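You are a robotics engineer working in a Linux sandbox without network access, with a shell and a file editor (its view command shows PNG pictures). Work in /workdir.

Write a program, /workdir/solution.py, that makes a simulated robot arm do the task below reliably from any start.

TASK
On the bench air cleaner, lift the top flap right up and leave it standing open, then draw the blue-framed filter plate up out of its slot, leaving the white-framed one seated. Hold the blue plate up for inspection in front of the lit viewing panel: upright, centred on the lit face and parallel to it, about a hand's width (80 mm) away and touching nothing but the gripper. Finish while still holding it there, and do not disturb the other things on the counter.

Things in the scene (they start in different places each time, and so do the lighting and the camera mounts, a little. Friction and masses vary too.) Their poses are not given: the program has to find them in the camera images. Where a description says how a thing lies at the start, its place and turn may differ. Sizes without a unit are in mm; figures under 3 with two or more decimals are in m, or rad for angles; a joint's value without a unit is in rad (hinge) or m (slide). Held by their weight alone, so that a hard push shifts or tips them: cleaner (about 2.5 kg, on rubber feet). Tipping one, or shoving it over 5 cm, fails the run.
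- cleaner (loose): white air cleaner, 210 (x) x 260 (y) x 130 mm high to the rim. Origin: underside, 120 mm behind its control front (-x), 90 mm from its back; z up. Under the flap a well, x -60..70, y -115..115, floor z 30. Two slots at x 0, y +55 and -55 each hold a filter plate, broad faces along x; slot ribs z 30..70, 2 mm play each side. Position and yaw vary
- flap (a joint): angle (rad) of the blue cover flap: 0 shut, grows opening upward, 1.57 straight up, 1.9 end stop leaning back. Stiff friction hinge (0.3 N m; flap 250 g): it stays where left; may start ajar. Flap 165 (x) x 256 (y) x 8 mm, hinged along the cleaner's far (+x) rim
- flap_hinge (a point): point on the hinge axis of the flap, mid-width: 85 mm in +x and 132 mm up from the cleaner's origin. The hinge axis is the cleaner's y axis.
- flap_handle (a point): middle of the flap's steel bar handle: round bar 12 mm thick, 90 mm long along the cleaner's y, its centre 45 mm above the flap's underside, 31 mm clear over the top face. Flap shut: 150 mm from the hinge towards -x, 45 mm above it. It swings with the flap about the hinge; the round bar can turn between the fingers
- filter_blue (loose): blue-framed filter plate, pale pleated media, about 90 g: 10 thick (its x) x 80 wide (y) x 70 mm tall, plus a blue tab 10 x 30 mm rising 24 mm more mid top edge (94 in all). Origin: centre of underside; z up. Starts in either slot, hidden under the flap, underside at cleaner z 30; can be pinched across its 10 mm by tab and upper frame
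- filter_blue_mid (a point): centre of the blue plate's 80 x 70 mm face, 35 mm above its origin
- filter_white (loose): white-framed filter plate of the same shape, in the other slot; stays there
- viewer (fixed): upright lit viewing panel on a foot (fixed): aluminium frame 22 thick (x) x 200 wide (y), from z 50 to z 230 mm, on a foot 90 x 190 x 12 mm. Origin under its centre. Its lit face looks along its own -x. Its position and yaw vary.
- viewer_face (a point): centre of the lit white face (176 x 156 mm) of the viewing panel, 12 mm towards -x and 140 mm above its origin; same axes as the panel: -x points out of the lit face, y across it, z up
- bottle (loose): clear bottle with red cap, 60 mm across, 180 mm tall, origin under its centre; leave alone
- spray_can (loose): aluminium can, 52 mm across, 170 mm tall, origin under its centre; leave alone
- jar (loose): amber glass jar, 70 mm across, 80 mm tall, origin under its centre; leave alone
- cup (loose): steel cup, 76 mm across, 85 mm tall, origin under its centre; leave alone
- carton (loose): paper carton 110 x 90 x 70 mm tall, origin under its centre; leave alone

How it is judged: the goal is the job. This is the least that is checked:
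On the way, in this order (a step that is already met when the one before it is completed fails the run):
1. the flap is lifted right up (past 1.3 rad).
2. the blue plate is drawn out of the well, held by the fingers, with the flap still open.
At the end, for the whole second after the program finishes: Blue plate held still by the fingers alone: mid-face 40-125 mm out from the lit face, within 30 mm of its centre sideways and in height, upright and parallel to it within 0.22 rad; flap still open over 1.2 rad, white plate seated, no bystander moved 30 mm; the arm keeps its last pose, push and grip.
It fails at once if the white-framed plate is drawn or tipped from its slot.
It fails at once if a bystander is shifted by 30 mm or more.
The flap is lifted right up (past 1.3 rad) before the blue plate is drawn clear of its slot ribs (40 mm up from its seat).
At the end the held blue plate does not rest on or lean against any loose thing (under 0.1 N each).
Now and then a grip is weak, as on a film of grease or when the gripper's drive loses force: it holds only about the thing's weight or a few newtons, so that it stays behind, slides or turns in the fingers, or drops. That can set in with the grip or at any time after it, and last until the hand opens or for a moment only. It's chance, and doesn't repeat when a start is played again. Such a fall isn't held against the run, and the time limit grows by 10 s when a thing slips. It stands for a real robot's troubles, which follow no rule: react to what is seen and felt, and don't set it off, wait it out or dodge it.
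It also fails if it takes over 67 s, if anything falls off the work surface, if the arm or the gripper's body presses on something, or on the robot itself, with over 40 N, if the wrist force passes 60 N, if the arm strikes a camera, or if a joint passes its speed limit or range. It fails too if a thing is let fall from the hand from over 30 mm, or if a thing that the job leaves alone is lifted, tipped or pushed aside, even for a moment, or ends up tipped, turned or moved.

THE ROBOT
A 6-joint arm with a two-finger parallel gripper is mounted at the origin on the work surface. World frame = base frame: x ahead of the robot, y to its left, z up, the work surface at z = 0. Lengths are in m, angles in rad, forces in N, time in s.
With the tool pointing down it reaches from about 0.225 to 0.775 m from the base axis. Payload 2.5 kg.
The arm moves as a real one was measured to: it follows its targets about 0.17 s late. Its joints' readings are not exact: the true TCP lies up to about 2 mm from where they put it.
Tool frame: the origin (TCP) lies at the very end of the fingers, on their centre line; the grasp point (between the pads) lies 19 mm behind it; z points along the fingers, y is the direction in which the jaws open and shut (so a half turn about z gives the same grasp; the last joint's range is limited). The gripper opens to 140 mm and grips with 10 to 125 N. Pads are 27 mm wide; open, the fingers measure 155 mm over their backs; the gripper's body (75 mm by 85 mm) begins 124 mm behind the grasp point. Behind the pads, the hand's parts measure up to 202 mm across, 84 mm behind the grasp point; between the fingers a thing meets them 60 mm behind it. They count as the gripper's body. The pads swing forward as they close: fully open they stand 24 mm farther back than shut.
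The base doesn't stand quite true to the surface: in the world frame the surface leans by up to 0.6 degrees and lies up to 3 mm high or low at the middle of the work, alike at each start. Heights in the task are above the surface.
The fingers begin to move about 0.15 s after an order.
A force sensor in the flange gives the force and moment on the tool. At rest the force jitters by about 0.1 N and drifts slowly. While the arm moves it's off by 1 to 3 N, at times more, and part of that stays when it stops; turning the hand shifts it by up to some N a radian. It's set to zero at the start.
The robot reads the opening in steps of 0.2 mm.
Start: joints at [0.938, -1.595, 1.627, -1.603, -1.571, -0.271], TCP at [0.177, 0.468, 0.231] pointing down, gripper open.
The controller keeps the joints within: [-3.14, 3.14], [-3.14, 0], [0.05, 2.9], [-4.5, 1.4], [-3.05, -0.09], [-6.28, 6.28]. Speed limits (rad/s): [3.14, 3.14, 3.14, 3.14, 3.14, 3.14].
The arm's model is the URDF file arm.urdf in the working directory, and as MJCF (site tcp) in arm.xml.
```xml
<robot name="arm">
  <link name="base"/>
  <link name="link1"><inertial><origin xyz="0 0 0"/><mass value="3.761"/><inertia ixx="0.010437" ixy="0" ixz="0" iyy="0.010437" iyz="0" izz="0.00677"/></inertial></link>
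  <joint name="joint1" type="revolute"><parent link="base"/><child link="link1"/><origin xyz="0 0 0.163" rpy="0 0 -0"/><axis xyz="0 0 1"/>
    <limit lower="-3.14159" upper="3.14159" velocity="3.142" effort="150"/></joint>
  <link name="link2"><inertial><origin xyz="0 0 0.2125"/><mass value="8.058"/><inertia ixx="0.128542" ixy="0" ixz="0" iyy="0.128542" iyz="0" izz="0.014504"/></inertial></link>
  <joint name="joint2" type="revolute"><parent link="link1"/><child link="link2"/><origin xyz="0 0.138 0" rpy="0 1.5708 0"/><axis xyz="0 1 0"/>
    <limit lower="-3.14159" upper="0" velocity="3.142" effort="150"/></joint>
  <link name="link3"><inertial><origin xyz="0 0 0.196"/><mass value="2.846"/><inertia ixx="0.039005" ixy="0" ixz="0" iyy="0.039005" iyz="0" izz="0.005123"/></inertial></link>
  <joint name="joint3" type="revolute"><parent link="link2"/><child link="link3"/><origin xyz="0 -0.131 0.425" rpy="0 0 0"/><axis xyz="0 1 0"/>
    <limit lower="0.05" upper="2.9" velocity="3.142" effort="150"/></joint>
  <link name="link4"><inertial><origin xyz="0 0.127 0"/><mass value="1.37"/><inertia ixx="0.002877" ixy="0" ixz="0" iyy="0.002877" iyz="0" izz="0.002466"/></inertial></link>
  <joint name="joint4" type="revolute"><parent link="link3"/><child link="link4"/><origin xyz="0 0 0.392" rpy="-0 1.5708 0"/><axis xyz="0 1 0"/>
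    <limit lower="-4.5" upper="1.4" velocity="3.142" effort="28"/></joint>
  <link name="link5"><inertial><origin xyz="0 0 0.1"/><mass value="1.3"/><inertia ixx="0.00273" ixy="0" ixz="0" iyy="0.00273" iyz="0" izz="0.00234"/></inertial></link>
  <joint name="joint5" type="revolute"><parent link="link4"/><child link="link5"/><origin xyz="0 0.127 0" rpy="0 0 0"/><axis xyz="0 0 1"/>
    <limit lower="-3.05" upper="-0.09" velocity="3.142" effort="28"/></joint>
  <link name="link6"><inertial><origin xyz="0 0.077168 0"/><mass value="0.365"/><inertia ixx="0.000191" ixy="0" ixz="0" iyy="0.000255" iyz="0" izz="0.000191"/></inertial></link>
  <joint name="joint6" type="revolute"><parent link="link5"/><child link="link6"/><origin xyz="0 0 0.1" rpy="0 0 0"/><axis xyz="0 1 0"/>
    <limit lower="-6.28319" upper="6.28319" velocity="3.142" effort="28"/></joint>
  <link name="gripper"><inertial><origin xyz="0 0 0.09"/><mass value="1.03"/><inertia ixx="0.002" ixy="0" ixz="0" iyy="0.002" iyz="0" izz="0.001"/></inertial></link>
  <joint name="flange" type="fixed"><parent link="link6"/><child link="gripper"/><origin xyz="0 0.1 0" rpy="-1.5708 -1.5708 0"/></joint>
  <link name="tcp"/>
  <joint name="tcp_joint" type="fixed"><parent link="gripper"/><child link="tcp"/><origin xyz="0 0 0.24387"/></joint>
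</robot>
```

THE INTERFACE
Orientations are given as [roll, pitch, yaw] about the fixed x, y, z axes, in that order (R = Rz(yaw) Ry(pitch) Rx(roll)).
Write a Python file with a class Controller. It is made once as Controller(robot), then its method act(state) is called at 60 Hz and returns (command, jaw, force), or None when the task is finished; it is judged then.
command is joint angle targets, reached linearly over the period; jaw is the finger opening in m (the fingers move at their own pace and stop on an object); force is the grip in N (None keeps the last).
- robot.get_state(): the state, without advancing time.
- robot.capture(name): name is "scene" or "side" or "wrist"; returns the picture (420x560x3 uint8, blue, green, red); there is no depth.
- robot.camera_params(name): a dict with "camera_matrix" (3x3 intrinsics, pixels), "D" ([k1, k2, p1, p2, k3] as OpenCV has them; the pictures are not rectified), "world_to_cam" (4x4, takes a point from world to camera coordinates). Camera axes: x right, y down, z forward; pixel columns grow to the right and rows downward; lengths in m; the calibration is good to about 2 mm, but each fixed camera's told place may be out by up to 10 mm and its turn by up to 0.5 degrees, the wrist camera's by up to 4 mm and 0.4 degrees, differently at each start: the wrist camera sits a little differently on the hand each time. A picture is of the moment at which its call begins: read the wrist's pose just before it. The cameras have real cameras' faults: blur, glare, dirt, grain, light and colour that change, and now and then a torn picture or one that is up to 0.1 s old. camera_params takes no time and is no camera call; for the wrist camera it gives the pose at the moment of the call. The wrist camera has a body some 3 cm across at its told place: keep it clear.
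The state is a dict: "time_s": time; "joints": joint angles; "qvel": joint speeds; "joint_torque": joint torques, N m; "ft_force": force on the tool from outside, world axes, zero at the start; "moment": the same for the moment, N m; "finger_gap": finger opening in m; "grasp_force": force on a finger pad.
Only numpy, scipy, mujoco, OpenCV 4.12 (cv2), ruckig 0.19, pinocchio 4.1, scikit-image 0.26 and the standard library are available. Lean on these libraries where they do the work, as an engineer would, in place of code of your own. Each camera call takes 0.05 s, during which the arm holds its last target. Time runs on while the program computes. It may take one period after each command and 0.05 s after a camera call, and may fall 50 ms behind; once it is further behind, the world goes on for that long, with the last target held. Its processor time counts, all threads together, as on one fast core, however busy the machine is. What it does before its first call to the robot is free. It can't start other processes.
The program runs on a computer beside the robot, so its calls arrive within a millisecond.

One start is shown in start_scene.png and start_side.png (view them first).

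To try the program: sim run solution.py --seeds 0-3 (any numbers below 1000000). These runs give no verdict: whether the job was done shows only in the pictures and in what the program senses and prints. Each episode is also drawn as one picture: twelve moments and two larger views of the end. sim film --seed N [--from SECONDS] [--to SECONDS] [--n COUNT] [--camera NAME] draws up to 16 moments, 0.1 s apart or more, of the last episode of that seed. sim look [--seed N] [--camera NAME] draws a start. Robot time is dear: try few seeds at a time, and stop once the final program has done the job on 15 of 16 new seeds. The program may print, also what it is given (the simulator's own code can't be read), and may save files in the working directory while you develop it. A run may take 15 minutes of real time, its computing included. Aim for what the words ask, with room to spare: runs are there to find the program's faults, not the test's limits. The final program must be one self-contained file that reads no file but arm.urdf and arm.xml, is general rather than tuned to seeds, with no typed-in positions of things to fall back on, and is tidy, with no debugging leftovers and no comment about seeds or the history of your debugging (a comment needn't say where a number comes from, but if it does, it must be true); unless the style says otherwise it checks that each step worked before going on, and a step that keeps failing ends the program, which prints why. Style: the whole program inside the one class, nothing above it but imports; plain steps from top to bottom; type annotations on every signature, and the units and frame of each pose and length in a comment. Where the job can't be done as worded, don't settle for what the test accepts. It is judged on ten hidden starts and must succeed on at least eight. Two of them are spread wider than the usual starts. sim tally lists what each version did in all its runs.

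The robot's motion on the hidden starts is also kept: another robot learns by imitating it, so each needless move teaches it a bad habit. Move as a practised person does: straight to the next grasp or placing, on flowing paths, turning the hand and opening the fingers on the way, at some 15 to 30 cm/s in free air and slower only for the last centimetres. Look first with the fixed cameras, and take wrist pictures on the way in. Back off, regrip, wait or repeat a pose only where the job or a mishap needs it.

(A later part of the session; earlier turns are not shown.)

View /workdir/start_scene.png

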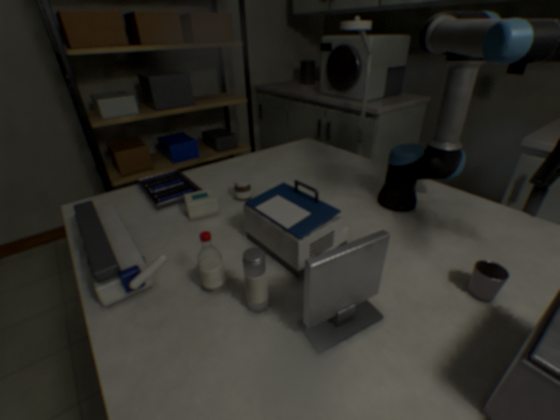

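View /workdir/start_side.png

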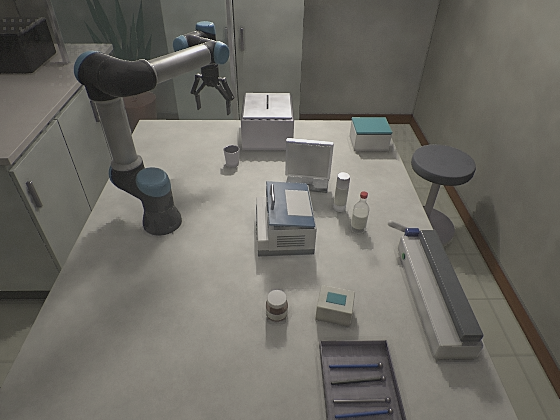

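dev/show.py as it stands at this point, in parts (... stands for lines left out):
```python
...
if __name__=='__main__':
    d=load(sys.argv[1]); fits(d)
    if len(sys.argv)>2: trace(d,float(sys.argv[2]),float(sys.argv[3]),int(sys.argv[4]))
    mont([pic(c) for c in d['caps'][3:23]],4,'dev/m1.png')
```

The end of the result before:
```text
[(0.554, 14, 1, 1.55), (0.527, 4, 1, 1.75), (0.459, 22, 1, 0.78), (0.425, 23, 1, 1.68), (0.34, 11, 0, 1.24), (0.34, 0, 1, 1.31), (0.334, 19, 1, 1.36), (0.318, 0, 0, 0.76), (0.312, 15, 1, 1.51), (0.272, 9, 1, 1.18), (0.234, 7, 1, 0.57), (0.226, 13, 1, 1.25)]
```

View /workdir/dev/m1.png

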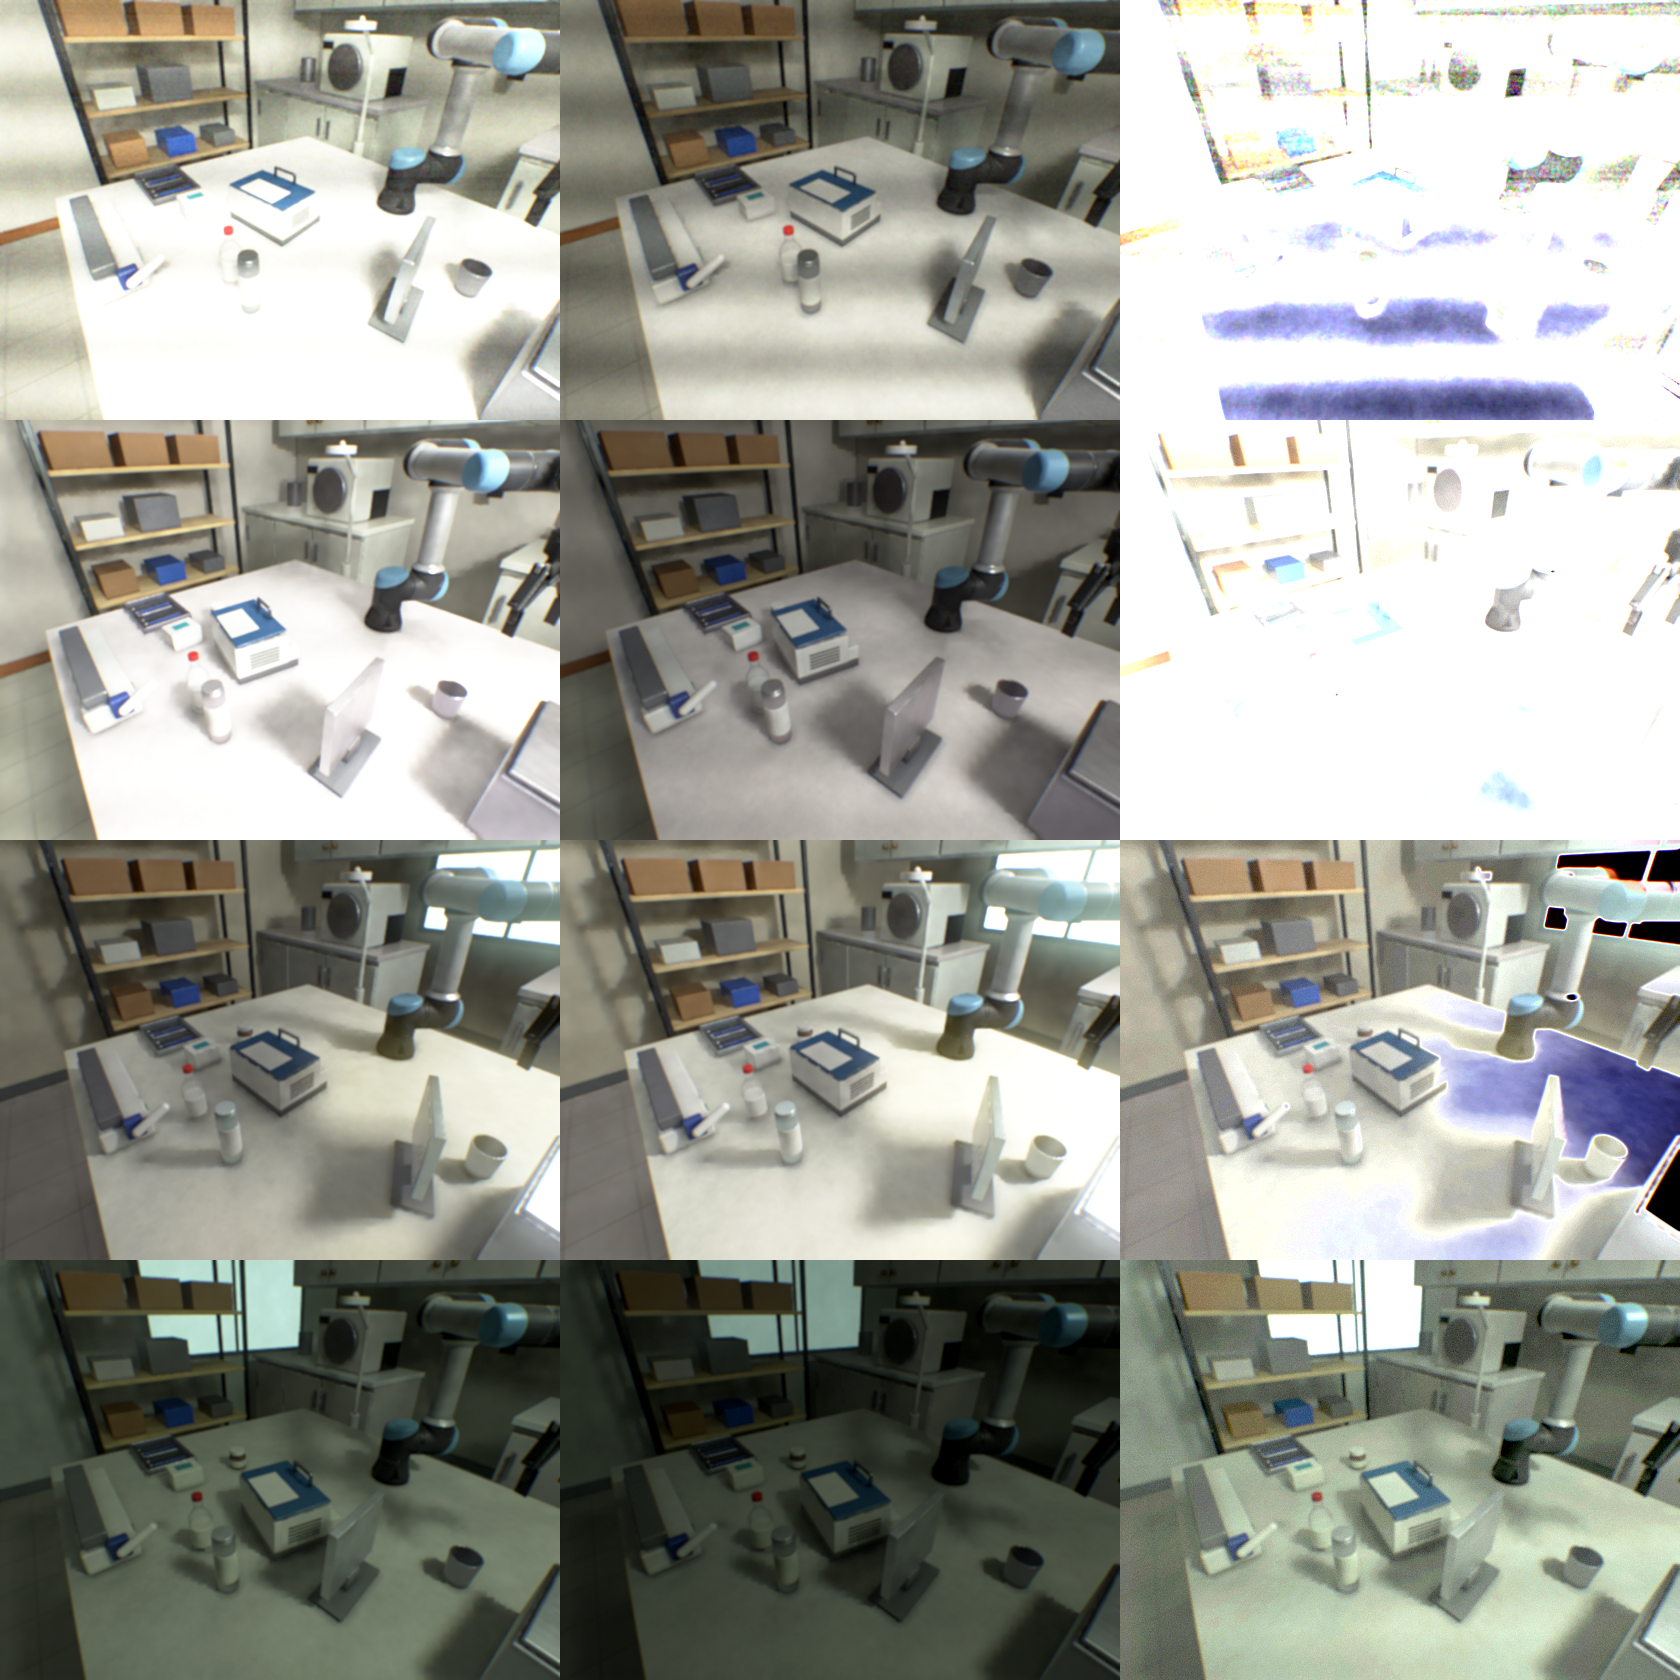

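```bash
cd /workdir; cp solution.py dev/v1.py; mkdir -p dev/runs_v1; mv dev/runs/* dev/runs_v1/; cat > solution.py <<'E'
from collections.abc import Callable, Generator, Sequence
from typing import Any, NamedTuple

import cv2
import mujoco
import numpy as np
import ruckig
from scipy.ndimage import maximum_filter
from scipy.spatial.transform import Rotation


class Controller:
    """Opens the air cleaner's flap, draws the blue plate and holds it up before the viewer.

    Lengths are in m, angles in rad, times in s and forces in N unless a comment says otherwise.
    A pose is [x, y, z, roll, pitch, yaw] in the world frame. It places one of these frames:
      hand:   origin at the TCP, x along the jaws' travel, y towards the wrist camera, z up the fingers
      flap:   origin at the middle of the hinge, axes of the cleaner when shut; pitch is the flap's angle
      plate, viewer, can: as in the task
    The steps are generators that yield one command per control period.
    """

    Command = tuple[np.ndarray, float, float]  # joint targets (rad), finger opening (m), grip (N)
    Steps = Generator[Command, None, Any]

    class Model(NamedTuple):
        """A thing's straight edges, in its own frame."""

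        ends: np.ndarray  # (edges, 2, 3), m
        normals: np.ndarray  # (edges, 2, 3), of the two faces that meet in the edge
        polarity: np.ndarray  # the feature is stronger inside the outline (1), weaker (-1) or either (0)
        feature: str  # which of a view's feature images shows the edges

    class View(NamedTuple):
        """A rectified picture and where it was taken from."""

        projection: np.ndarray  # 3 x 4, world frame (m) to pixels
        eye: np.ndarray  # camera position, world frame, m
        features: dict[str, np.ndarray]  # "blue" and "grey" images

    class Stroke(NamedTuple):
        """One smooth move of the hand. Strokes that overlap in time add up to a flowing path."""

        start: float  # s
        profile: ruckig.Trajectory  # progress from 0 to 1
        shift: np.ndarray  # change of the hand's pose
        bow: np.ndarray  # the pose's offset from the straight line at half way

    PERIOD = 1 / 60  # s
    FAST, CAREFUL = 0.27, 0.17  # hand speeds, m/s
    TRIES = 4  # for each grasp
    JAW_READY, JAW_EMPTY = 0.034, 0.006  # finger opening before a grasp, and below which nothing is held, m
    HANDLE_GRIP, PLATE_GRIP = 15.0, 40.0  # N; the handle has to turn between the pads
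    HINGE_HEIGHT = 0.132  # above the surface, m
    HANDLE = np.array([-0.150, 0.0, 0.045])  # middle of the bar, flap frame, m
    HANDLE_DEPTH = 0.020  # fingertips past the bar's axis, m
    OPEN_ANGLE = 1.65  # rad; just past upright
    SLOTS = np.array([[-0.085, 0.055, -0.102], [-0.085, -0.055, -0.102]])  # seats, shut flap's frame, m
    PLATE_GRASP = 0.050  # fingertips above the plate's underside, m
    PLATE_MID = 0.035  # middle of the plate's face above its underside, m
    FACE = np.array([-0.012, 0.0, 0.140])  # middle of the lit face, viewer frame, m
    HOLD_DISTANCE = 0.080  # from the lit face to the plate, m
    # TCP heights, world frame, m: over the viewer, over the open flap, and with the plate over the bottle
    CRUISE_HEIGHT, FLAP_CLEAR_HEIGHT, CARRY_HEIGHT = 0.29, 0.325, 0.25

    def __init__(self, robot: Any) -> None:
        cv2.setNumThreads(1)
        self.arm = mujoco.MjModel.from_xml_path("arm.xml")
        self.arm_data = mujoco.MjData(self.arm)
        # Parts of each thing, in mm in its own frame: lowest corner, highest corner, polarity.
        self.flap_model = self._model("blue", [(-165, -128, 0, 0, 128, 8, 1), (-94.5, -75, 7, -4, 75, 8, -1)])
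        self.plate_model = self._model("blue", [(-5, -40, 64, 5, 40, 70, 1), (-5, -15, 70, 5, 15, 94, 1)])
        self.held_model = self._model("blue", [(-5, -40, 0, 5, 40, 70, 1)])
        self.viewer_model = self._model("grey", [(-11, -100, 50, 11, 100, 230, 0), (-45, -95, 0, 45, 95, 12, -1)])
        self.can_model = self._model("grey", [(-26, -26, 0, 26, 26, 120, 0), (-26, -26, 120, 26, 26, 170, -1)], 12)
        self.pads_model = self._model(
            "grey", [(-77.5, -13.5, 24, -70, 13.5, 64, -1), (70, -13.5, 24, 77.5, 13.5, 64, -1)])
        self.rectifiers: dict[str, tuple[np.ndarray, np.ndarray]] = {}
        self.mount_error = np.zeros(3)  # true minus told place of the wrist camera, hand frame, m
        self.flap = self.plate = self.viewer = np.zeros(6)  # poses, once seen
        self.can_offset = np.zeros(3)  # from the viewer to the can, world axes, m
        self.slide = 0.0  # how far the plate has slid down in the fingers, m

        self.robot = robot
        self.state = robot.get_state()
        self.clock = 0.0  # s, the strokes' time
        self.joints = np.array(self.state["joints"])  # last targets, rad
        self.goal = self._hand()  # hand pose once all strokes are done
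        self.strokes: list[Controller.Stroke] = []
        self.jaw, self.grip = self.state["finger_gap"], self.HANDLE_GRIP
        self.free_force = np.zeros(3)  # sensor reading just before the last grasp, world axes, N
        self.steps = self._job()

    def act(self, state: dict[str, Any]) -> Command | None:
        # The strokes run on through a camera call, but a longer gap must not make the targets jump.
        self.clock += min(state["time_s"] - self.state["time_s"], 5 * self.PERIOD)
        self.state = state
        try:
            return next(self.steps, None)
        except RuntimeError as reason:
            print(f"Stopped: {reason}")
            return None

    # ------------------------------------------------------------------ the job

    def _job(self) -> Steps:
        self._survey()
        yield self._command()
        yield from self._open_flap()
        yield from self._show_plate()

    def _survey(self) -> None:
        """Finds the cleaner, the viewer and the can with the fixed cameras."""
        for _ in range(self.TRIES):
            views = [self._capture("side", 3), self._capture("scene", 3)]
            # Grids over the work area, as poses. The lit face is one that the side camera can see.
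            flaps = self._grid([0.62, 0, self.HINGE_HEIGHT, 0, 0.08, 0], x=(0.28, 0.02), y=(0.4, 0.02), yaw=(0.8, 0.1))
            flap = self._search(self.flap_model, flaps, views, 2.5)[0]
            self.flap, support = self._fit(self.flap_model, flap, [0.02, 0.02, 0.003, 0, 0.1, 0.1], views, [8, 4, 3])
            viewers = self._grid([0.54, 0.32, 0, 0, 0, 1.8], x=(0.29, 0.012), y=(0.29, 0.012), yaw=(1.0, 0.1))
            self.viewer, score = self._search(self.viewer_model, viewers, views, 1.5)
            if support > 0.25 and score > 0.35:
                break
        else:
            raise RuntimeError("the fixed cameras do not show the cleaner and the viewer")
        cans = self._grid(self.viewer * [1, 1, 1, 0, 0, 0], x=(0.4, 0.008), y=(0.4, 0.008))
        self.can_offset = self._search(self.can_model, cans, views, 1.5)[0][:3] - self.viewer[:3]

        # The open pads are at a known place on the hand, so they show how the wrist camera sits.
        hand = self._hand()
        pads, support = self._fit(self.pads_model, hand, [0.004] * 3 + [0] * 3, [self._capture("wrist", 2)], [14, 6, 3])
        if support > 0.25:
            self.mount_error = (hand - pads)[:3] @ self._turn(hand)

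    def _open_flap(self) -> Steps:
        height = self.CRUISE_HEIGHT
        for _ in range(self.TRIES):
            yield from self._reach_handle(height)
            opened = (yield from self._close(self.HANDLE_GRIP)) and (yield from self._swing_flap())
            self.jaw = 0.028  # m; the flap's edge is close behind one finger
            yield from self._pause(0.12)
            if opened:
                return
            height = self.goal[2] + 0.05
            self._move(self._backed_off(self.goal, height), self.CAREFUL)
            yield from self._pause(self._time_left() + 0.2)
            self._measure_flap_angle()
        raise RuntimeError("the flap's handle keeps slipping from the fingers")

    def _show_plate(self) -> Steps:
        for _ in range(self.TRIES):
            yield from self._reach_plate()
            if (yield from self._close(self.PLATE_GRIP)) and (yield from self._carry_plate()):
                return
            self.jaw = self.JAW_READY
            yield from self._pause(0.2)
        raise RuntimeError("the blue plate keeps slipping from the fingers")

    # ------------------------------------------------------------------ the flap

    def _handle_grasp(self, flap: np.ndarray) -> np.ndarray:
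        """Hand pose on the bar, leaning towards the robot if the open flap is too far for an upright hand."""
        farthest = self._place(np.r_[flap[:4], self.OPEN_ANGLE, flap[5]], self.HANDLE)
        lean = np.clip(2.5 * (np.hypot(*farthest[:2]) - 0.70), 0, 0.24)
        on_bar = np.r_[self._place(flap, self.HANDLE), 0, -lean, flap[5]]
        return np.r_[self._place(on_bar, [0, 0, -self.HANDLE_DEPTH]), on_bar[3:]]

    def _reach_handle(self, height: float) -> Steps:
        """Goes over the bar at the given TCP height (world frame, m) and down astride it."""
        self.jaw = self.JAW_READY
        grasp = self._handle_grasp(self.flap)
        self._move(self._backed_off(self.goal, height), self.FAST)
        over = self._move(self._backed_off(grasp, height), self.FAST)
        down = self._move(grasp, self.CAREFUL, start=over - 0.3 if height - grasp[2] > 0.08 else over)
        seen = yield from self._home_in(self._see_flap, self._handle_grasp, [over - 0.1, over + 0.12, down - 0.35])
        if seen is None:
            raise RuntimeError("the wrist camera does not show the flap")
        self.flap = seen
        yield from self._pause(self._time_left())

    def _see_flap(self, view: View) -> np.ndarray | None:
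        pose, support = self._fit(self.flap_model, self.flap, [0.02, 0.02, 0.005, 0, 0.1, 0.1], [view], [28, 10, 4, 3])
        return pose if support > 0.2 else None

    def _swing_flap(self) -> Steps:
        """Draws the bar round the hinge, giving way along the radius. Returns whether it stayed in the fingers."""
        radius, first = np.linalg.norm(self.HANDLE), self.flap[4]
        profile = self._profile(abs(self.OPEN_ANGLE - first) * radius, self.CAREFUL)
        flap, start = self.flap.copy(), self.clock
        while self.clock < start + profile.duration + 0.1:
            if self.state["finger_gap"] < self.JAW_EMPTY:
                return False
            flap[4] = first + (self.OPEN_ANGLE - first) * self._progress(profile, self.clock - start)
            outward = (self._place(self._hand(), [0, 0, self.HANDLE_DEPTH]) - flap[:3]) / radius
            push = (self.state["ft_force"] - self.free_force) @ outward
            flap[:3] += outward * (push - np.clip(push, -2.5, 2.5)) * 8e-4 * self.PERIOD  # 0.8 mm/s per N over 2.5 N
            self.goal = self._handle_grasp(flap)
            yield self._command()
        self.flap[4] = self.OPEN_ANGLE
        return True

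    def _measure_flap_angle(self) -> None:
        views = [self._capture("side", 2), self._capture("scene", 2), self._capture("wrist", 2)]
        angles = self._grid(np.r_[self.flap[:4], 0.95, self.flap[5]], pitch=(1.0, 0.02))
        self.flap[4] = self._search(self.flap_model, angles, views, 3)[0][4]

    # ------------------------------------------------------------------ the plate

    def _cleaner(self) -> np.ndarray:
        """Pose of the flap's frame when shut, which is fixed to the cleaner."""
        return self.flap * [1, 1, 1, 1, 0, 1]

    def _plate_grasp(self, plate: np.ndarray) -> np.ndarray:
        """Hand pose on the plate, leaning in the plate's plane if the viewer is too far for an upright hand."""
        hold = self._place(self.viewer, self.FACE - [self.HOLD_DISTANCE, 0, 0])
        lean = np.clip(3 * (np.hypot(*hold[:2]) - 0.745), 0, 0.25)
        return np.r_[self._place(plate, [0, 0, self.PLATE_GRASP]), -lean, 0, plate[5]]

    def _reach_plate(self) -> Steps:
        """Goes over the well, picks the slot with the blue plate on the way, and goes down astride the plate."""
        cleaner = self._cleaner()
        well = self._plate_grasp(np.r_[self._place(cleaner, self.SLOTS.mean(0)), cleaner[3:]])
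        up = self._move(self._backed_off(self.goal, self.FLAP_CLEAR_HEIGHT), self.FAST)
        over = self._move(self._raised(well, self.FLAP_CLEAR_HEIGHT), self.FAST, start=up - 0.25)
        yield from self._pause(up - 0.05 - self.clock)
        self.jaw = self.JAW_READY
        for _ in range(6):
            yield self._command(lead=0.025)
            if self._choose_slot(self._capture("wrist")):
                break
            yield from self._pause(0.25)
        else:
            raise RuntimeError("the blue plate is not to be seen in either slot")
        grasp = self._plate_grasp(self.plate)
        over = max(over, self._move(self._raised(grasp, self.FLAP_CLEAR_HEIGHT), self.FAST))
        self._move(grasp, 0.21, start=over - 0.35)
        seen = yield from self._home_in(self._see_plate, self._plate_grasp, [over + 0.1, over + 0.35, over + 0.6])
        if seen is None:
            raise RuntimeError("the wrist camera does not show the blue plate")
        self.plate = seen
        yield from self._pause(self._time_left())

    def _choose_slot(self, view: View) -> bool:
        cleaner = self._cleaner()
        seats = [np.r_[seat, cleaner[3:]] for seat in self._place(cleaner, self.SLOTS)]
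        poses = np.array([self._grid(seat, x=(0.02, 0.002), y=(0.014, 0.002)) for seat in seats]).reshape(-1, 6)
        scores = self._score(self.plate_model, poses, view, 2)
        self.plate = seats[2 * scores.argmax() // len(poses)]
        return bool(scores.max() > 0.15)

    def _see_plate(self, view: View) -> np.ndarray | None:
        pose, support = self._fit(self.plate_model, self.plate, [0.01, 0.01, 0.002, 0, 0, 0.03], [view], [16, 5, 3])
        return pose if support > 0.2 else None

    def _carry_plate(self) -> Steps:
        """Draws the plate and brings it before the viewer. Returns whether it is held there."""
        self.slide = 0.0
        hold = self._hold_pose(self.viewer)
        up = self._move(self._raised(self.goal, self.CARRY_HEIGHT), 0.2)
        above = self._raised(hold, self.CARRY_HEIGHT)
        over = self._move(above, 0.25, start=up - 0.5, bow=self._detour(self.goal, above))
        self._move(hold, 0.14, start=over - 0.2)
        yield from self._pause(up - 0.5 - self.clock)
        yield self._command(lead=0.025)
        self._see_slide(self._capture("wrist"))
        seen = yield from self._home_in(self._see_viewer, self._hold_pose, [over - 0.3, over - 0.08, over + 0.14])
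        yield from self._pause(self._time_left() + 0.2)
        self._see_slide(self._capture("wrist"))
        self._capture("side"); self._capture("scene")
        return self.state["finger_gap"] > self.JAW_EMPTY

    def _see_slide(self, view: View) -> None:
        hand = self._hand()
        pose = np.r_[hand[:2], hand[2] - self.PLATE_GRASP, 0, 0, hand[5]]
        self._fit(self.held_model, pose, [0.003, 0.003, 0.02, 0, 0, 0], [view], [20, 5, 3])

    def _see_viewer(self, view: View) -> np.ndarray | None:
        poses = self._grid(self.viewer, x=(0.021, 0.003), y=(0.021, 0.003), yaw=(0.09, 0.03))
        guess = poses.reshape(-1, 6)[self._score(self.viewer_model, poses, view, 2).argmax()]
        pose, support = self._fit(self.viewer_model, guess, [0.01, 0.01, 0.002, 0, 0, 0.05], [view], [5, 3])
        return pose if support > 0.1 else None

    # ------------------------------------------------------------------ room to move

    def _hold_pose(self, viewer: np.ndarray) -> np.ndarray:
        """Hand pose that centres the plate 80 mm from the lit face, or as near to that as neighbours allow."""
        out, side = (a.ravel() for a in np.meshgrid(np.arange(-0.028, 0.031, 0.002), np.arange(-0.016, 0.017, 0.004)))
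        mids = self._place(viewer, self.FACE + np.c_[-self.HOLD_DISTANCE - out, side, 0 * out])
        tcp = mids + [0, 0, self.PLATE_GRASP - self.PLATE_MID + self.slide]
        hands = np.c_[tcp, np.tile([self.goal[3], 0, viewer[5]], (len(tcp), 1))]
        plate = self._place(hands, [[x, y, 0] for x in (-0.005, 0.005) for y in (-0.04, -0.02, 0, 0.02, 0.04)])
        knuckles = self._place(hands, [[x, y, 0.12] for x in (-0.066, -0.03, 0.03, 0.066) for y in (-0.02, 0.02)])
        can = np.linalg.norm((plate - viewer[:3] - self.can_offset)[..., :2], axis=-1).min(-1) - 0.026
        body = self._distance(plate, self._cleaner(), [-0.205, -0.13], [0.02, 0.13])
        flap = self._distance(knuckles, self._cleaner(), [0, -0.128], [0.025, 0.128])
        crowding = np.maximum(0.02 - can, 0) + np.maximum(0.014 - np.minimum(body, flap), 0)
        return hands[np.argmin(np.hypot(out, 1.5 * side) + 10 * crowding)]

    def _detour(self, first: np.ndarray, last: np.ndarray) -> np.ndarray:
        """The least sideways bow between two hand poses that keeps the plate off the flap and the viewer."""
        shift = last - first
        sideways = np.r_[-shift[1], shift[0], np.zeros(4)] / np.hypot(*shift[:2])
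        sizes, share = np.arange(-0.12, 0.121, 0.01), np.linspace(0, 1, 30)[:, None]
        hands = first + share * shift + 4 * share * (1 - share) * sizes[:, None, None] * sideways
        plate = self._place(hands, [[0, y, 0] for y in (-0.04, 0, 0.04)])
        room = np.minimum(self._distance(plate, self._cleaner(), [0, -0.128], [0.025, 0.128]),
                          self._distance(plate, self.viewer, [-0.011, -0.1], [0.011, 0.1])).min(-1)
        return sideways * sizes[np.argmin(np.abs(sizes) + 20 * np.maximum(0.04 - room, 0))]

    def _distance(self, points: np.ndarray, pose: np.ndarray, low: list[float], high: list[float]) -> np.ndarray:
        """Least level distance of each set of points (world frame, m) from a rectangle (pose's frame, m)."""
        local = ((points - pose[:3]) @ self._turn(pose))[..., :2]
        beyond = np.maximum(low - local, local - high)
        return (np.linalg.norm(np.maximum(beyond, 0), axis=-1) + np.minimum(beyond.max(-1), 0)).min(-1)

    # ------------------------------------------------------------------ motion

    def _home_in(self, see: Callable[[View], np.ndarray | None], aim: Callable[[np.ndarray], np.ndarray],
                 moments: list[float]) -> Steps:
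        """Corrects the move under way from wrist pictures. Returns the thing's pose, or None if never seen.

        The median of the sightings is used because a picture may be old or torn.
        """
        sightings = []
        for moment in moments:
            yield from self._pause(moment - self.clock)
            yield self._command(lead=0.025)
            pose = see(self._capture("wrist"))
            if pose is not None:
                sightings.append(pose)
                self._move(aim(np.median(sightings, 0)), self.CAREFUL)
        return np.median(sightings, 0) if sightings else None

    def _close(self, force: float) -> Steps:
        """Closes the fingers. Returns whether they hold something about 10 mm thick."""
        self.jaw, self.grip = 0.0, force
        deadline = self.clock + 0.8
        while self.clock < deadline and self.state["finger_gap"] > self.JAW_EMPTY:
            if self.state["finger_gap"] > 0.022:
                self.free_force = np.array(self.state["ft_force"])
            elif self.state["finger_gap"] < 0.015 and self.state["grasp_force"] > force / 2:
                return True
            yield self._command()
        return False

    def _move(self, target: np.ndarray, speed: float, start: float = 0.0, bow: np.ndarray | None = None) -> float:
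        """Adds a stroke from the present goal to a hand pose. Returns the time at which it ends."""
        shift = target - self.goal
        length = max(np.linalg.norm(shift[:3]), 0.18 * np.linalg.norm(shift[3:]))  # m; a radian counts as 0.18 m
        start, profile = max(start, self.clock), self._profile(length, speed)
        self.strokes.append(self.Stroke(start, profile, shift, np.zeros(6) if bow is None else bow))
        self.goal = target.copy()
        return start + profile.duration

    @staticmethod
    def _profile(length: float, speed: float) -> ruckig.Trajectory:
        """Jerk-limited progress from 0 to 1 along a path of the given length (m) and top speed (m/s)."""
        length = max(length, 1e-4)
        request, profile = ruckig.InputParameter(1), ruckig.Trajectory(1)
        request.current_position, request.target_position = [0.0], [1.0]
        request.max_velocity, request.max_acceleration, request.max_jerk = [speed / length], [0.8 / length], [6 / length]
        ruckig.Ruckig(1).calculate(request, profile)
        return profile

    @staticmethod
    def _progress(profile: ruckig.Trajectory, elapsed: float) -> float:
        return profile.at_time(min(max(elapsed, 0.0), profile.duration))[0][0]

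    def _time_left(self) -> float:
        return max((stroke.start + stroke.profile.duration - self.clock for stroke in self.strokes), default=0.0)

    def _pause(self, duration: float) -> Steps:
        """Lets the strokes under way run for a while."""
        end = self.clock + duration
        while self.clock < end:
            yield self._command()

    def _command(self, lead: float = 0.0) -> Command:
        """Joint targets for the path's next pose. A lead (s) evens out the hold during a camera call."""
        self.strokes = [stroke for stroke in self.strokes if stroke.start + stroke.profile.duration > self.clock]
        target = self.goal.copy()
        for start, profile, shift, bow in self.strokes:
            share = self._progress(profile, self.clock + self.PERIOD + lead - start)
            target += (1 - share) * (4 * share * bow - shift)
        joints, jacobian = self.joints, np.zeros((6, 6))
        for _ in range(3):
            position, turn = self._forward(joints)
            mujoco.mj_jacSite(self.arm, self.arm_data, jacobian[:3], jacobian[3:], 0)
            error = np.r_[target[:3] - position, Rotation.from_matrix(self._turn(target) @ turn.T).as_rotvec()]
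            joints = joints + np.linalg.solve(jacobian, error)
        if joints[2] < 0.15:
            raise RuntimeError("the path leads out of the arm's reach")
        self.joints = joints
        return joints, self.jaw, self.grip

    def _forward(self, joints: np.ndarray) -> tuple[np.ndarray, np.ndarray]:
        """Origin (m) and axes of the hand frame in the world frame."""
        self.arm_data.qpos[:] = joints
        mujoco.mj_kinematics(self.arm, self.arm_data)
        mujoco.mj_comPos(self.arm, self.arm_data)
        tool = self.arm_data.site_xmat[0].reshape(3, 3)
        return self.arm_data.site_xpos[0].copy(), tool[:, [1, 0, 2]] * [1, 1, -1]

    def _hand(self) -> np.ndarray:
        """The hand's pose as the joints read now."""
        position, turn = self._forward(self.robot.get_state()["joints"])
        return np.r_[position, Rotation.from_matrix(turn).as_euler("xyz")]

    # ------------------------------------------------------------------ geometry

    @staticmethod
    def _turn(poses: np.ndarray) -> np.ndarray:
        """Rotation matrices of one pose or an array of poses."""
        (cr, cp, cy), (sr, sp, sy) = (np.moveaxis(f(poses[..., 3:]), -1, 0) for f in (np.cos, np.sin))
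        entries = [cy * cp, cy * sp * sr - sy * cr, cy * sp * cr + sy * sr,
                   sy * cp, sy * sp * sr + cy * cr, sy * sp * cr - cy * sr,
                   -sp, cp * sr, cp * cr]
        return np.stack(entries, -1).reshape(poses.shape[:-1] + (3, 3))

    def _place(self, poses: np.ndarray, points: Sequence | np.ndarray) -> np.ndarray:
        """Takes points (m) from the frame of one pose, or of each of many, to the world frame."""
        origins = poses[:3] if poses.ndim == 1 else poses[..., None, :3]
        return origins + np.asarray(points) @ self._turn(poses).swapaxes(-1, -2)

    @staticmethod
    def _raised(pose: np.ndarray, height: float) -> np.ndarray:
        """The pose moved straight up to a height (world frame, m)."""
        return np.r_[pose[:2], height, pose[3:]]

    def _backed_off(self, hand: np.ndarray, height: float) -> np.ndarray:
        """The hand pose moved back along the fingers to a height (world frame, m)."""
        axis = self._turn(hand)[:, 2]
        return np.r_[hand[:3] + axis * (height - hand[2]) / axis[2], hand[3:]]

    @staticmethod
    def _grid(centre: Sequence[float] | np.ndarray, **spans: tuple[float, float]) -> np.ndarray:
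        """Poses around a centre pose; each named coordinate has a reach to either side and a step (m or rad)."""
        axes = []
        for name, middle in zip(("x", "y", "z", "roll", "pitch", "yaw"), centre):
            reach, step = spans.get(name, (0, 1))
            axes.append(middle + step * np.arange(-round(reach / step), round(reach / step) + 1))
        return np.stack(np.meshgrid(*axes, indexing="ij"), -1)

    # ------------------------------------------------------------------ vision

    def _capture(self, name: str, count: int = 1) -> View:
        """Takes a picture, or the mean of several while the arm is at rest."""
        params, hand = self.robot.camera_params(name), self._hand()
        picture = sum(self.robot.capture(name).astype("f4") for _ in range(count))
        matrix, camera = np.array(params["camera_matrix"]), np.linalg.inv(params["world_to_cam"])
        if name == "wrist":
            camera[:3, 3] += self._turn(hand) @ self.mount_error
        if name not in self.rectifiers:
            self.rectifiers[name] = cv2.initUndistortRectifyMap(
                matrix, np.array(params["D"]), None, matrix, picture.shape[1::-1], cv2.CV_16SC2)
        picture = cv2.remap(picture, *self.rectifiers[name], cv2.INTER_LINEAR, borderMode=cv2.BORDER_REPLICATE)
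        white = np.maximum(np.median(picture[::8, ::8].reshape(-1, 3), 0), 1)
        blue, green, red = (channel / level for channel, level in zip(cv2.split(picture), white))
        features = {"blue": blue - red, "grey": np.log((blue + green + red) / 3 + 0.1) / 2}
        return self.View((matrix @ np.linalg.inv(camera)[:3]).astype("f4"), camera[:3, 3].astype("f4"), features)

    def _model(self, feature: str, parts: list[tuple[float, ...]], sides: int = 4) -> Model:
        """Edges of upright prisms, each given by its bounding box (mm) and polarity. Short edges are left out."""
        edges, up = [], np.array([0.0, 0.0, 1.0])
        angles = 2 * np.pi * np.arange(sides + 1) / sides
        walls = np.c_[np.cos(angles), np.sin(angles), 0 * angles]
        for *box, polarity in parts:
            low, high = np.reshape(box, (2, 3)) / 1000
            centre, half = (low + high) / 2, (high - low) / 2
            for wall, next_wall in zip(walls, walls[1:]):
                corner = (wall + next_wall) / (1 + wall @ next_wall)
                width = np.linalg.norm(corner - wall)
                for first, second, middle, reach in (
                        (wall, next_wall, corner, 1), (wall, up, wall + up, width), (wall, -up, wall - up, width)):
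                    along = np.cross(first, second)
                    ends = centre + half * (middle + np.outer([-reach, reach], along / np.linalg.norm(along)))
                    if np.linalg.norm(ends[1] - ends[0]) > 0.009:
                        edges.append((ends, [first, second], polarity))
        return self.Model(*(np.array(column, "f4") for column in zip(*edges)), feature)

    def _outline(self, model: Model, poses: np.ndarray, view: View) -> tuple[np.ndarray, np.ndarray, np.ndarray]:
        """For each pose and edge: its ends (pixels, column + 1j * row), its step's sign, and whether it shows."""
        poses = poses.reshape(-1, 6).astype("f4")
        count, turns = len(poses), self._turn(poses)
        eyes = np.einsum("mij,mi->mj", turns, view.eye - poses[:, :3])
        heights = (eyes @ model.normals.reshape(-1, 3).T).reshape(count, -1, 2)
        facing = heights > (model.normals * model.ends[:, :1]).sum(2)
        matrix, offset = view.projection[:, :3], view.projection[:, 3]
        points = ((matrix @ turns).reshape(-1, 3) @ model.ends.reshape(-1, 3).T).reshape(count, 3, -1, 2)
        points += (poses[:, :3] @ matrix.T + offset)[:, :, None, None]
        silhouette = facing[..., 1].astype("f4") - facing[..., 0]
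        crease = (model.polarity == 0) & ((model.normals[:, 0] * model.normals[:, 1]).sum(1) < 0.5)
        shows = (silhouette != 0) | (crease & facing[..., 0])
        return (points[:, 0] + 1j * points[:, 1]) / points[:, 2], silhouette * model.polarity, shows

    def _score(self, model: Model, poses: np.ndarray, view: View, blur: float) -> np.ndarray:
        """How much of the model's outline (m, weighted by contrast) lies on edges in the picture, for each pose."""
        smooth = cv2.GaussianBlur(view.features[model.feature], (0, 0), blur)
        slope = cv2.Sobel(smooth, -1, 1, 0, scale=0.3 * blur) + 1j * cv2.Sobel(smooth, -1, 0, 1, scale=0.3 * blur)
        slope /= np.abs(slope) + 0.05
        slope[[0, -1]] = slope[:, [0, -1]] = 0
        rows, columns = slope.shape
        pixels, signs, shows = self._outline(model, poses, view)
        first = pixels[..., 0][shows]
        along = pixels[..., 1][shows] - first
        total, inside = np.zeros_like(first), np.zeros(len(first), "f4")
        for share in (np.arange(6, dtype="f4") + 0.5) / 6:
            point = first + along * share + (0.5 + 0.5j)
            row, column = point.imag.clip(0, rows - 1).astype("i4"), point.real.clip(0, columns - 1).astype("i4")
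            sample = slope.take(row * columns + column)
            total += sample
            inside += sample != 0
        contrast = np.zeros(shows.shape, "f4")
        contrast[shows] = (total * along.conj()).imag / (np.abs(along) + 1) / np.maximum(inside, 3)
        lengths = np.linalg.norm(model.ends[:, 1] - model.ends[:, 0], axis=1)
        return (np.where(signs == 0, np.abs(contrast), contrast * signs) @ lengths).reshape(poses.shape[:-1])

    def _search(self, model: Model, grid: np.ndarray, views: list[View], blur: float) -> tuple[np.ndarray, float]:
        """Best pose on a grid, and its score. The cameras may disagree on the place by a centimetre or two."""
        scores = [self._score(model, grid, view, blur) for view in views]
        total = sum(maximum_filter(score, 3, axes=(0, 1)) + 0.3 * score for score in scores)
        peaks = np.flatnonzero(total == maximum_filter(total, 3))
        peaks = grid.reshape(-1, 6)[peaks[np.argsort(-total.flat[peaks])[:8]]]
        turn = 0.06 if grid.shape[5] > 1 else 0.0
        nearby = peaks[:, None] + self._grid(np.zeros(6), x=(0.015, 0.003), y=(0.015, 0.003), yaw=(turn, 0.03)).reshape(-1, 6)
        scores = np.array([self._score(model, nearby, view, blur) for view in views])
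        best = scores.max(2).sum(0).argmax()
        weights = np.maximum(scores[:, best].max(1), 1e-3)
        return np.average(nearby[best, scores[:, best].argmax(1)], 0, weights), float(weights.mean())

    def _fit(self, model: Model, guess: np.ndarray, spread: list[float], views: list[View],
             radii: list[int]) -> tuple[np.ndarray, float]:
        """Pulls the model's edges onto the pictures' edges, looking less far (pixels) in each round.

        The spread says how unsure each coordinate of the guess is (m, rad; 0 holds it fixed).
        Returns the pose and the share of the outline that was matched.
        """
        error = np.zeros(6)  # from the guess, in units of the spread
        images = [cv2.GaussianBlur(view.features[model.feature], (0, 0), 1) for view in views]
        for radius in radii:
            matches = [self._match(model, guess + error * spread, view, image, radius) for view, image in zip(views, images)]
            jacobian, misses, weights = (np.concatenate(part) for part in zip(*matches))
            jacobian, change = jacobian * spread, np.zeros(6)
            for scale in np.geomspace(radius, max(radius / 6, 0.7), 6):
                weighted = jacobian.T * weights / (1 + ((misses - jacobian @ change) / scale) ** 2) ** 2 / 4
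                change = np.linalg.solve(weighted @ jacobian + np.eye(6), weighted @ misses - error)
            error += change
        return guess + error * spread, float(np.mean(weights * (np.abs(misses - jacobian @ change) < 1.2)))

    def _match(self, model: Model, pose: np.ndarray, view: View, image: np.ndarray,
               radius: int) -> tuple[np.ndarray, np.ndarray, np.ndarray]:
        """For points on the outline: how the pose moves them, how far off the nearest edge is (pixels), a weight."""
        count, nudge = 14, 1e-3
        pixels, signs, shows = self._outline(model, pose + nudge * np.eye(7, 6, -1), view)
        first, along = pixels[:, shows[0], :1], np.diff(pixels[:, shows[0]])
        points = (first + along * (np.arange(count) + 0.5) / count).reshape(7, -1)
        along, signs = np.repeat(along[0], count), np.repeat(signs[0, shows[0]], count)[:, None]
        across, offsets = 1j * np.exp(1j * np.angle(along)), np.arange(-radius - 2, radius + 3)
        probes = points[0, :, None] + across[:, None] * offsets
        values = cv2.remap(image, probes.real.astype("f4"), probes.imag.astype("f4"), cv2.INTER_LINEAR, borderValue=np.nan)
        steps = np.nan_to_num(values[:, 2:] - values[:, :-2])
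        steps = np.where(signs == 0, np.abs(steps), steps * signs)
        best = np.argmax(steps[:, 1:-1] * (1 - 0.5 * (offsets[2:-2] / radius) ** 2), 1)
        before, peak, after = (steps[np.arange(len(best)), best + k] for k in range(3))
        misses = best - radius + np.clip((after - before) / np.maximum(4 * peak - 2 * before - 2 * after, 1e-6), -1, 1)
        weights = np.clip(peak / 0.04 - 0.5, 0, 1) * np.minimum(np.abs(along) / count / 3, 1)
        return ((points[1:] - points[0]) * across.conj()).real.T / nudge, misses, weights
E
cat > dev/t4.py <<'E'
import sys,time; sys.path.insert(0,'dev')
from show import *
class Fake:
    def __init__(s,f): s.st,s.o=pickle.load(open(f,'rb')); s.k=0
    def get_state(s): return s.st
    def camera_params(s,n): return [o[1] for o in s.o if o[0]==n][0]
    def capture(s,n): s.k+=1; L=[o[2] for o in s.o if o[0]==n]; return L[s.k%len(L)]
class T(Controller):
    def _search(s,m,g,v,b):
        t=time.time(); r=super()._search(m,g,v,b); s.views=v; s.sc=getattr(s,'sc',[])+[round(r[1],2)]; return r
def dr(c,m,x,v,im):
    uv,sg,seen=c._outline(m,x[None],v)
    for a,b in uv[0][seen[0]]: cv2.line(im,(int(a.real*16),int(a.imag*16)),(int(b.real*16),int(b.imag*16)),(0,0,255),1,cv2.LINE_AA,4)
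ims=[[],[]]
for s in range(24):
    f=Fake(f'dev/d0/s{s}.pkl'); c=T(f); t=time.time(); c._survey(); t=time.time()-t
    can=np.r_[c.viewer[:3]+c.can_offset,0,0,0]; h=c._hold_pose(c.viewer)
    print(s,'%.2f'%t,c.flap[[0,1,2,4,5]],c.viewer[[0,1,5]],can[:2],c.sc,c.mount_error*1e3,(h[:3]-c.viewer[:3])@c._turn(c.viewer))
    for k,n in enumerate(('side','scene')):
        p=f.camera_params(n); im=cv2.undistort(f.capture(n),p['camera_matrix'],p['D']); im=np.clip(im*(200/np.percentile(im,90)),0,255).astype('u1')
        for m,x in ((c.flap_model,c.flap),(c.viewer_model,c.viewer),(c.can_model,can)): dr(c,m,x,c.views[k],im)
        ims[k].append(im[70:340,130:450] if k==0 else im[140:420,170:490])
mont(ims[1],6,'dev/m1.png')
E
python3 dev/t4.py
```

View /workdir/dev/m1.png

```text
0 0.78 [ 0.6955 -0.0654  0.134   0.0068 -0.2375] [0.654  0.1791 1.53  ] [ 0.5515 -0.0338] [0.87, 0.78, 0.26] [ 0.163   2.8101 -1.4004] [-0.072  0.     0.155]
1 0.72 [ 0.5957 -0.1255  0.1292  0.0281  0.2272] [0.6103 0.3736 1.7745] [0.7896 0.1285] [1.0, 1.0, 0.35] [ 3.7487  2.5556 -1.2443] [-0.092  0.     0.155]
2 0.70 [ 0.613  -0.0581  0.1328  0.0113 -0.1738] [0.5355 0.416  1.97  ] [0.7189 0.076 ] [0.81, 0.96, 0.29] [-0.1588  3.5949 -0.0725] [-0.092 -0.     0.155]
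3 0.71 [ 0.6327 -0.2194  0.1316  0.0449  0.0553] [0.5754 0.3777 2.1937] [0.7397 0.0296] [0.93, 0.77, 0.31] [ 0.7239  1.0626 -2.9035] [-0.092 -0.     0.155]
4 0.65 [ 0.6173 -0.1966  0.1336  0.0641 -0.2025] [0.591  0.2959 1.7456] [0.7827 0.0423] [0.84, 0.75, 0.3] [0.4861 0.4023 1.8871] [-0.092  0.     0.155]
5 0.63 [ 0.5759 -0.1529  0.1334  0.08   -0.1136] [0.5326 0.3335 2.1554] [0.7683 0.0931] [0.96, 0.9, 0.36] [ 0.004  -1.8181  1.0983] [-0.092  0.     0.155]
6 0.74 [ 0.6884 -0.041   0.1344  0.1641 -0.0548] [0.6221 0.311  2.1674] [0.383  0.3514] [0.91, 0.93, 0.25] [-0.4044  1.2655 -3.3984] [-0.092 -0.     0.155]
7 0.63 [ 0.6031  0.0328  0.1325  0.0425 -0.1299] [0.5114 0.4326 1.8677] [0.7885 0.041 ] [0.91, 0.94, 0.34] [ 1.3106  1.2281 -2.139 ] [-0.092 -0.     0.155]
8 0.66 [0.6443 0.0618 0.1286 0.0004 0.1402] [0.4195 0.2686 1.77  ] [ 0.048  -0.0104] [0.94, 0.73, 0.29] [ 1.9331  1.8018 -0.2966] [-0.086  0.     0.155]
9 0.57 [ 0.5281 -0.1884  0.1306 -0.0002  0.1474] [0.5226 0.4537 2.1   ] [0.7484 0.0415] [0.91, 0.85, 0.33] [-0.8325  0.9024 -1.0464] [-0.092  0.     0.155]
10 0.64 [ 0.6654 -0.0755  0.1337  0.0997 -0.1772] [0.5056 0.3033 2.2446] [0.7717 0.0608] [0.92, 0.89, 0.31] [3.5135 2.7697 1.43  ] [-0.092  0.     0.155]
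11 0.70 [ 0.5679 -0.0297  0.1346  0.1103 -0.2331] [0.571  0.271  2.1398] [0.774  0.1366] [0.77, 0.83, 0.32] [-1.0487  3.8906  0.5237] [-0.092  0.     0.155]
12 0.65 [ 0.6852  0.0099  0.1322  0.0483 -0.1639] [0.5544 0.3272 1.8321] [0.771  0.0561] [0.94, 0.73, 0.27] [ 1.4949 -0.1423 -3.4704] [-0.092  0.     0.155]
13 0.78 [ 0.6068 -0.0017  0.1331  0.1251 -0.1153] [0.4083 0.365  1.7566] [0.7775 0.0826] [0.91, 1.03, 0.37] [-1.4389  0.8084 -2.1701] [-0.092 -0.     0.155]
14 0.70 [ 0.5459 -0.1935  0.1291 -0.0466  0.1842] [0.4395 0.2961 1.8551] [0.7355 0.0839] [0.86, 0.97, 0.31] [ 0.1568  2.7628 -0.8213] [-0.092  0.     0.155]
15 0.69 [ 0.5386 -0.1834  0.1324  0.0573 -0.2278] [0.537  0.3684 2.2   ] [0.7804 0.0792] [0.94, 0.9, 0.36] [ 4.5902  0.7163 -3.5298] [-0.092  0.     0.155]
16 0.69 [ 0.7068 -0.0076  0.1291  0.0359 -0.0727] [0.4864 0.2566 2.2658] [0.7854 0.1623] [0.95, 0.9, 0.32] [ 1.5244  3.312  -2.5609] [-0.092 -0.     0.155]
17 0.55 [ 0.5682 -0.1405  0.1314  0.06   -0.0856] [0.5411 0.4076 1.43  ] [0.7904 0.0231] [0.93, 0.93, 0.29] [ 1.059  -1.5915 -3.746 ] [-0.092  0.     0.155]
18 0.70 [ 0.6459 -0.0281  0.1339  0.116  -0.2158] [0.627  0.3104 1.3468] [0.7841 0.0676] [0.91, 0.82, 0.36] [ 0.1546  3.09   -4.0282] [-0.092  0.     0.155]
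19 0.67 [ 0.677   0.0309  0.1332  0.0412 -0.2129] [0.441  0.4367 1.9534] [0.785  0.0387] [0.91, 0.9, 0.26] [ 2.7073  1.4107 -1.1043] [-0.092  0.     0.155]
20 0.75 [ 0.5964 -0.1917  0.1327  0.0299  0.019 ] [0.4305 0.2689 2.13  ] [0.7635 0.0317] [0.85, 0.9, 0.34] [ 0.7213 -0.1079 -2.6545] [-0.092  0.     0.155]
21 0.69 [ 0.6463 -0.1723  0.1326  0.0763 -0.2029] [0.5923 0.2786 2.03  ] [0.7923 0.0371] [0.91, 0.91, 0.35] [ 0.4494 -0.1631 -0.9174] [-0.092  0.     0.155]
22 0.71 [ 0.5997 -0.1021  0.1336 -0.0161  0.0777] [0.4646 0.3753 2.0663] [0.7743 0.05  ] [0.88, 0.87, 0.28] [0.002  2.4743 0.7496] [-0.092 -0.     0.155]
23 0.83 [ 0.6006 -0.0438  0.1302  0.0119 -0.2059] [0.54  0.251 1.745] [0.7665 0.0815] [0.98, 0.7, 0.26] [ 0.265   1.9045 -3.3353] [-0.092 -0.     0.155]
```

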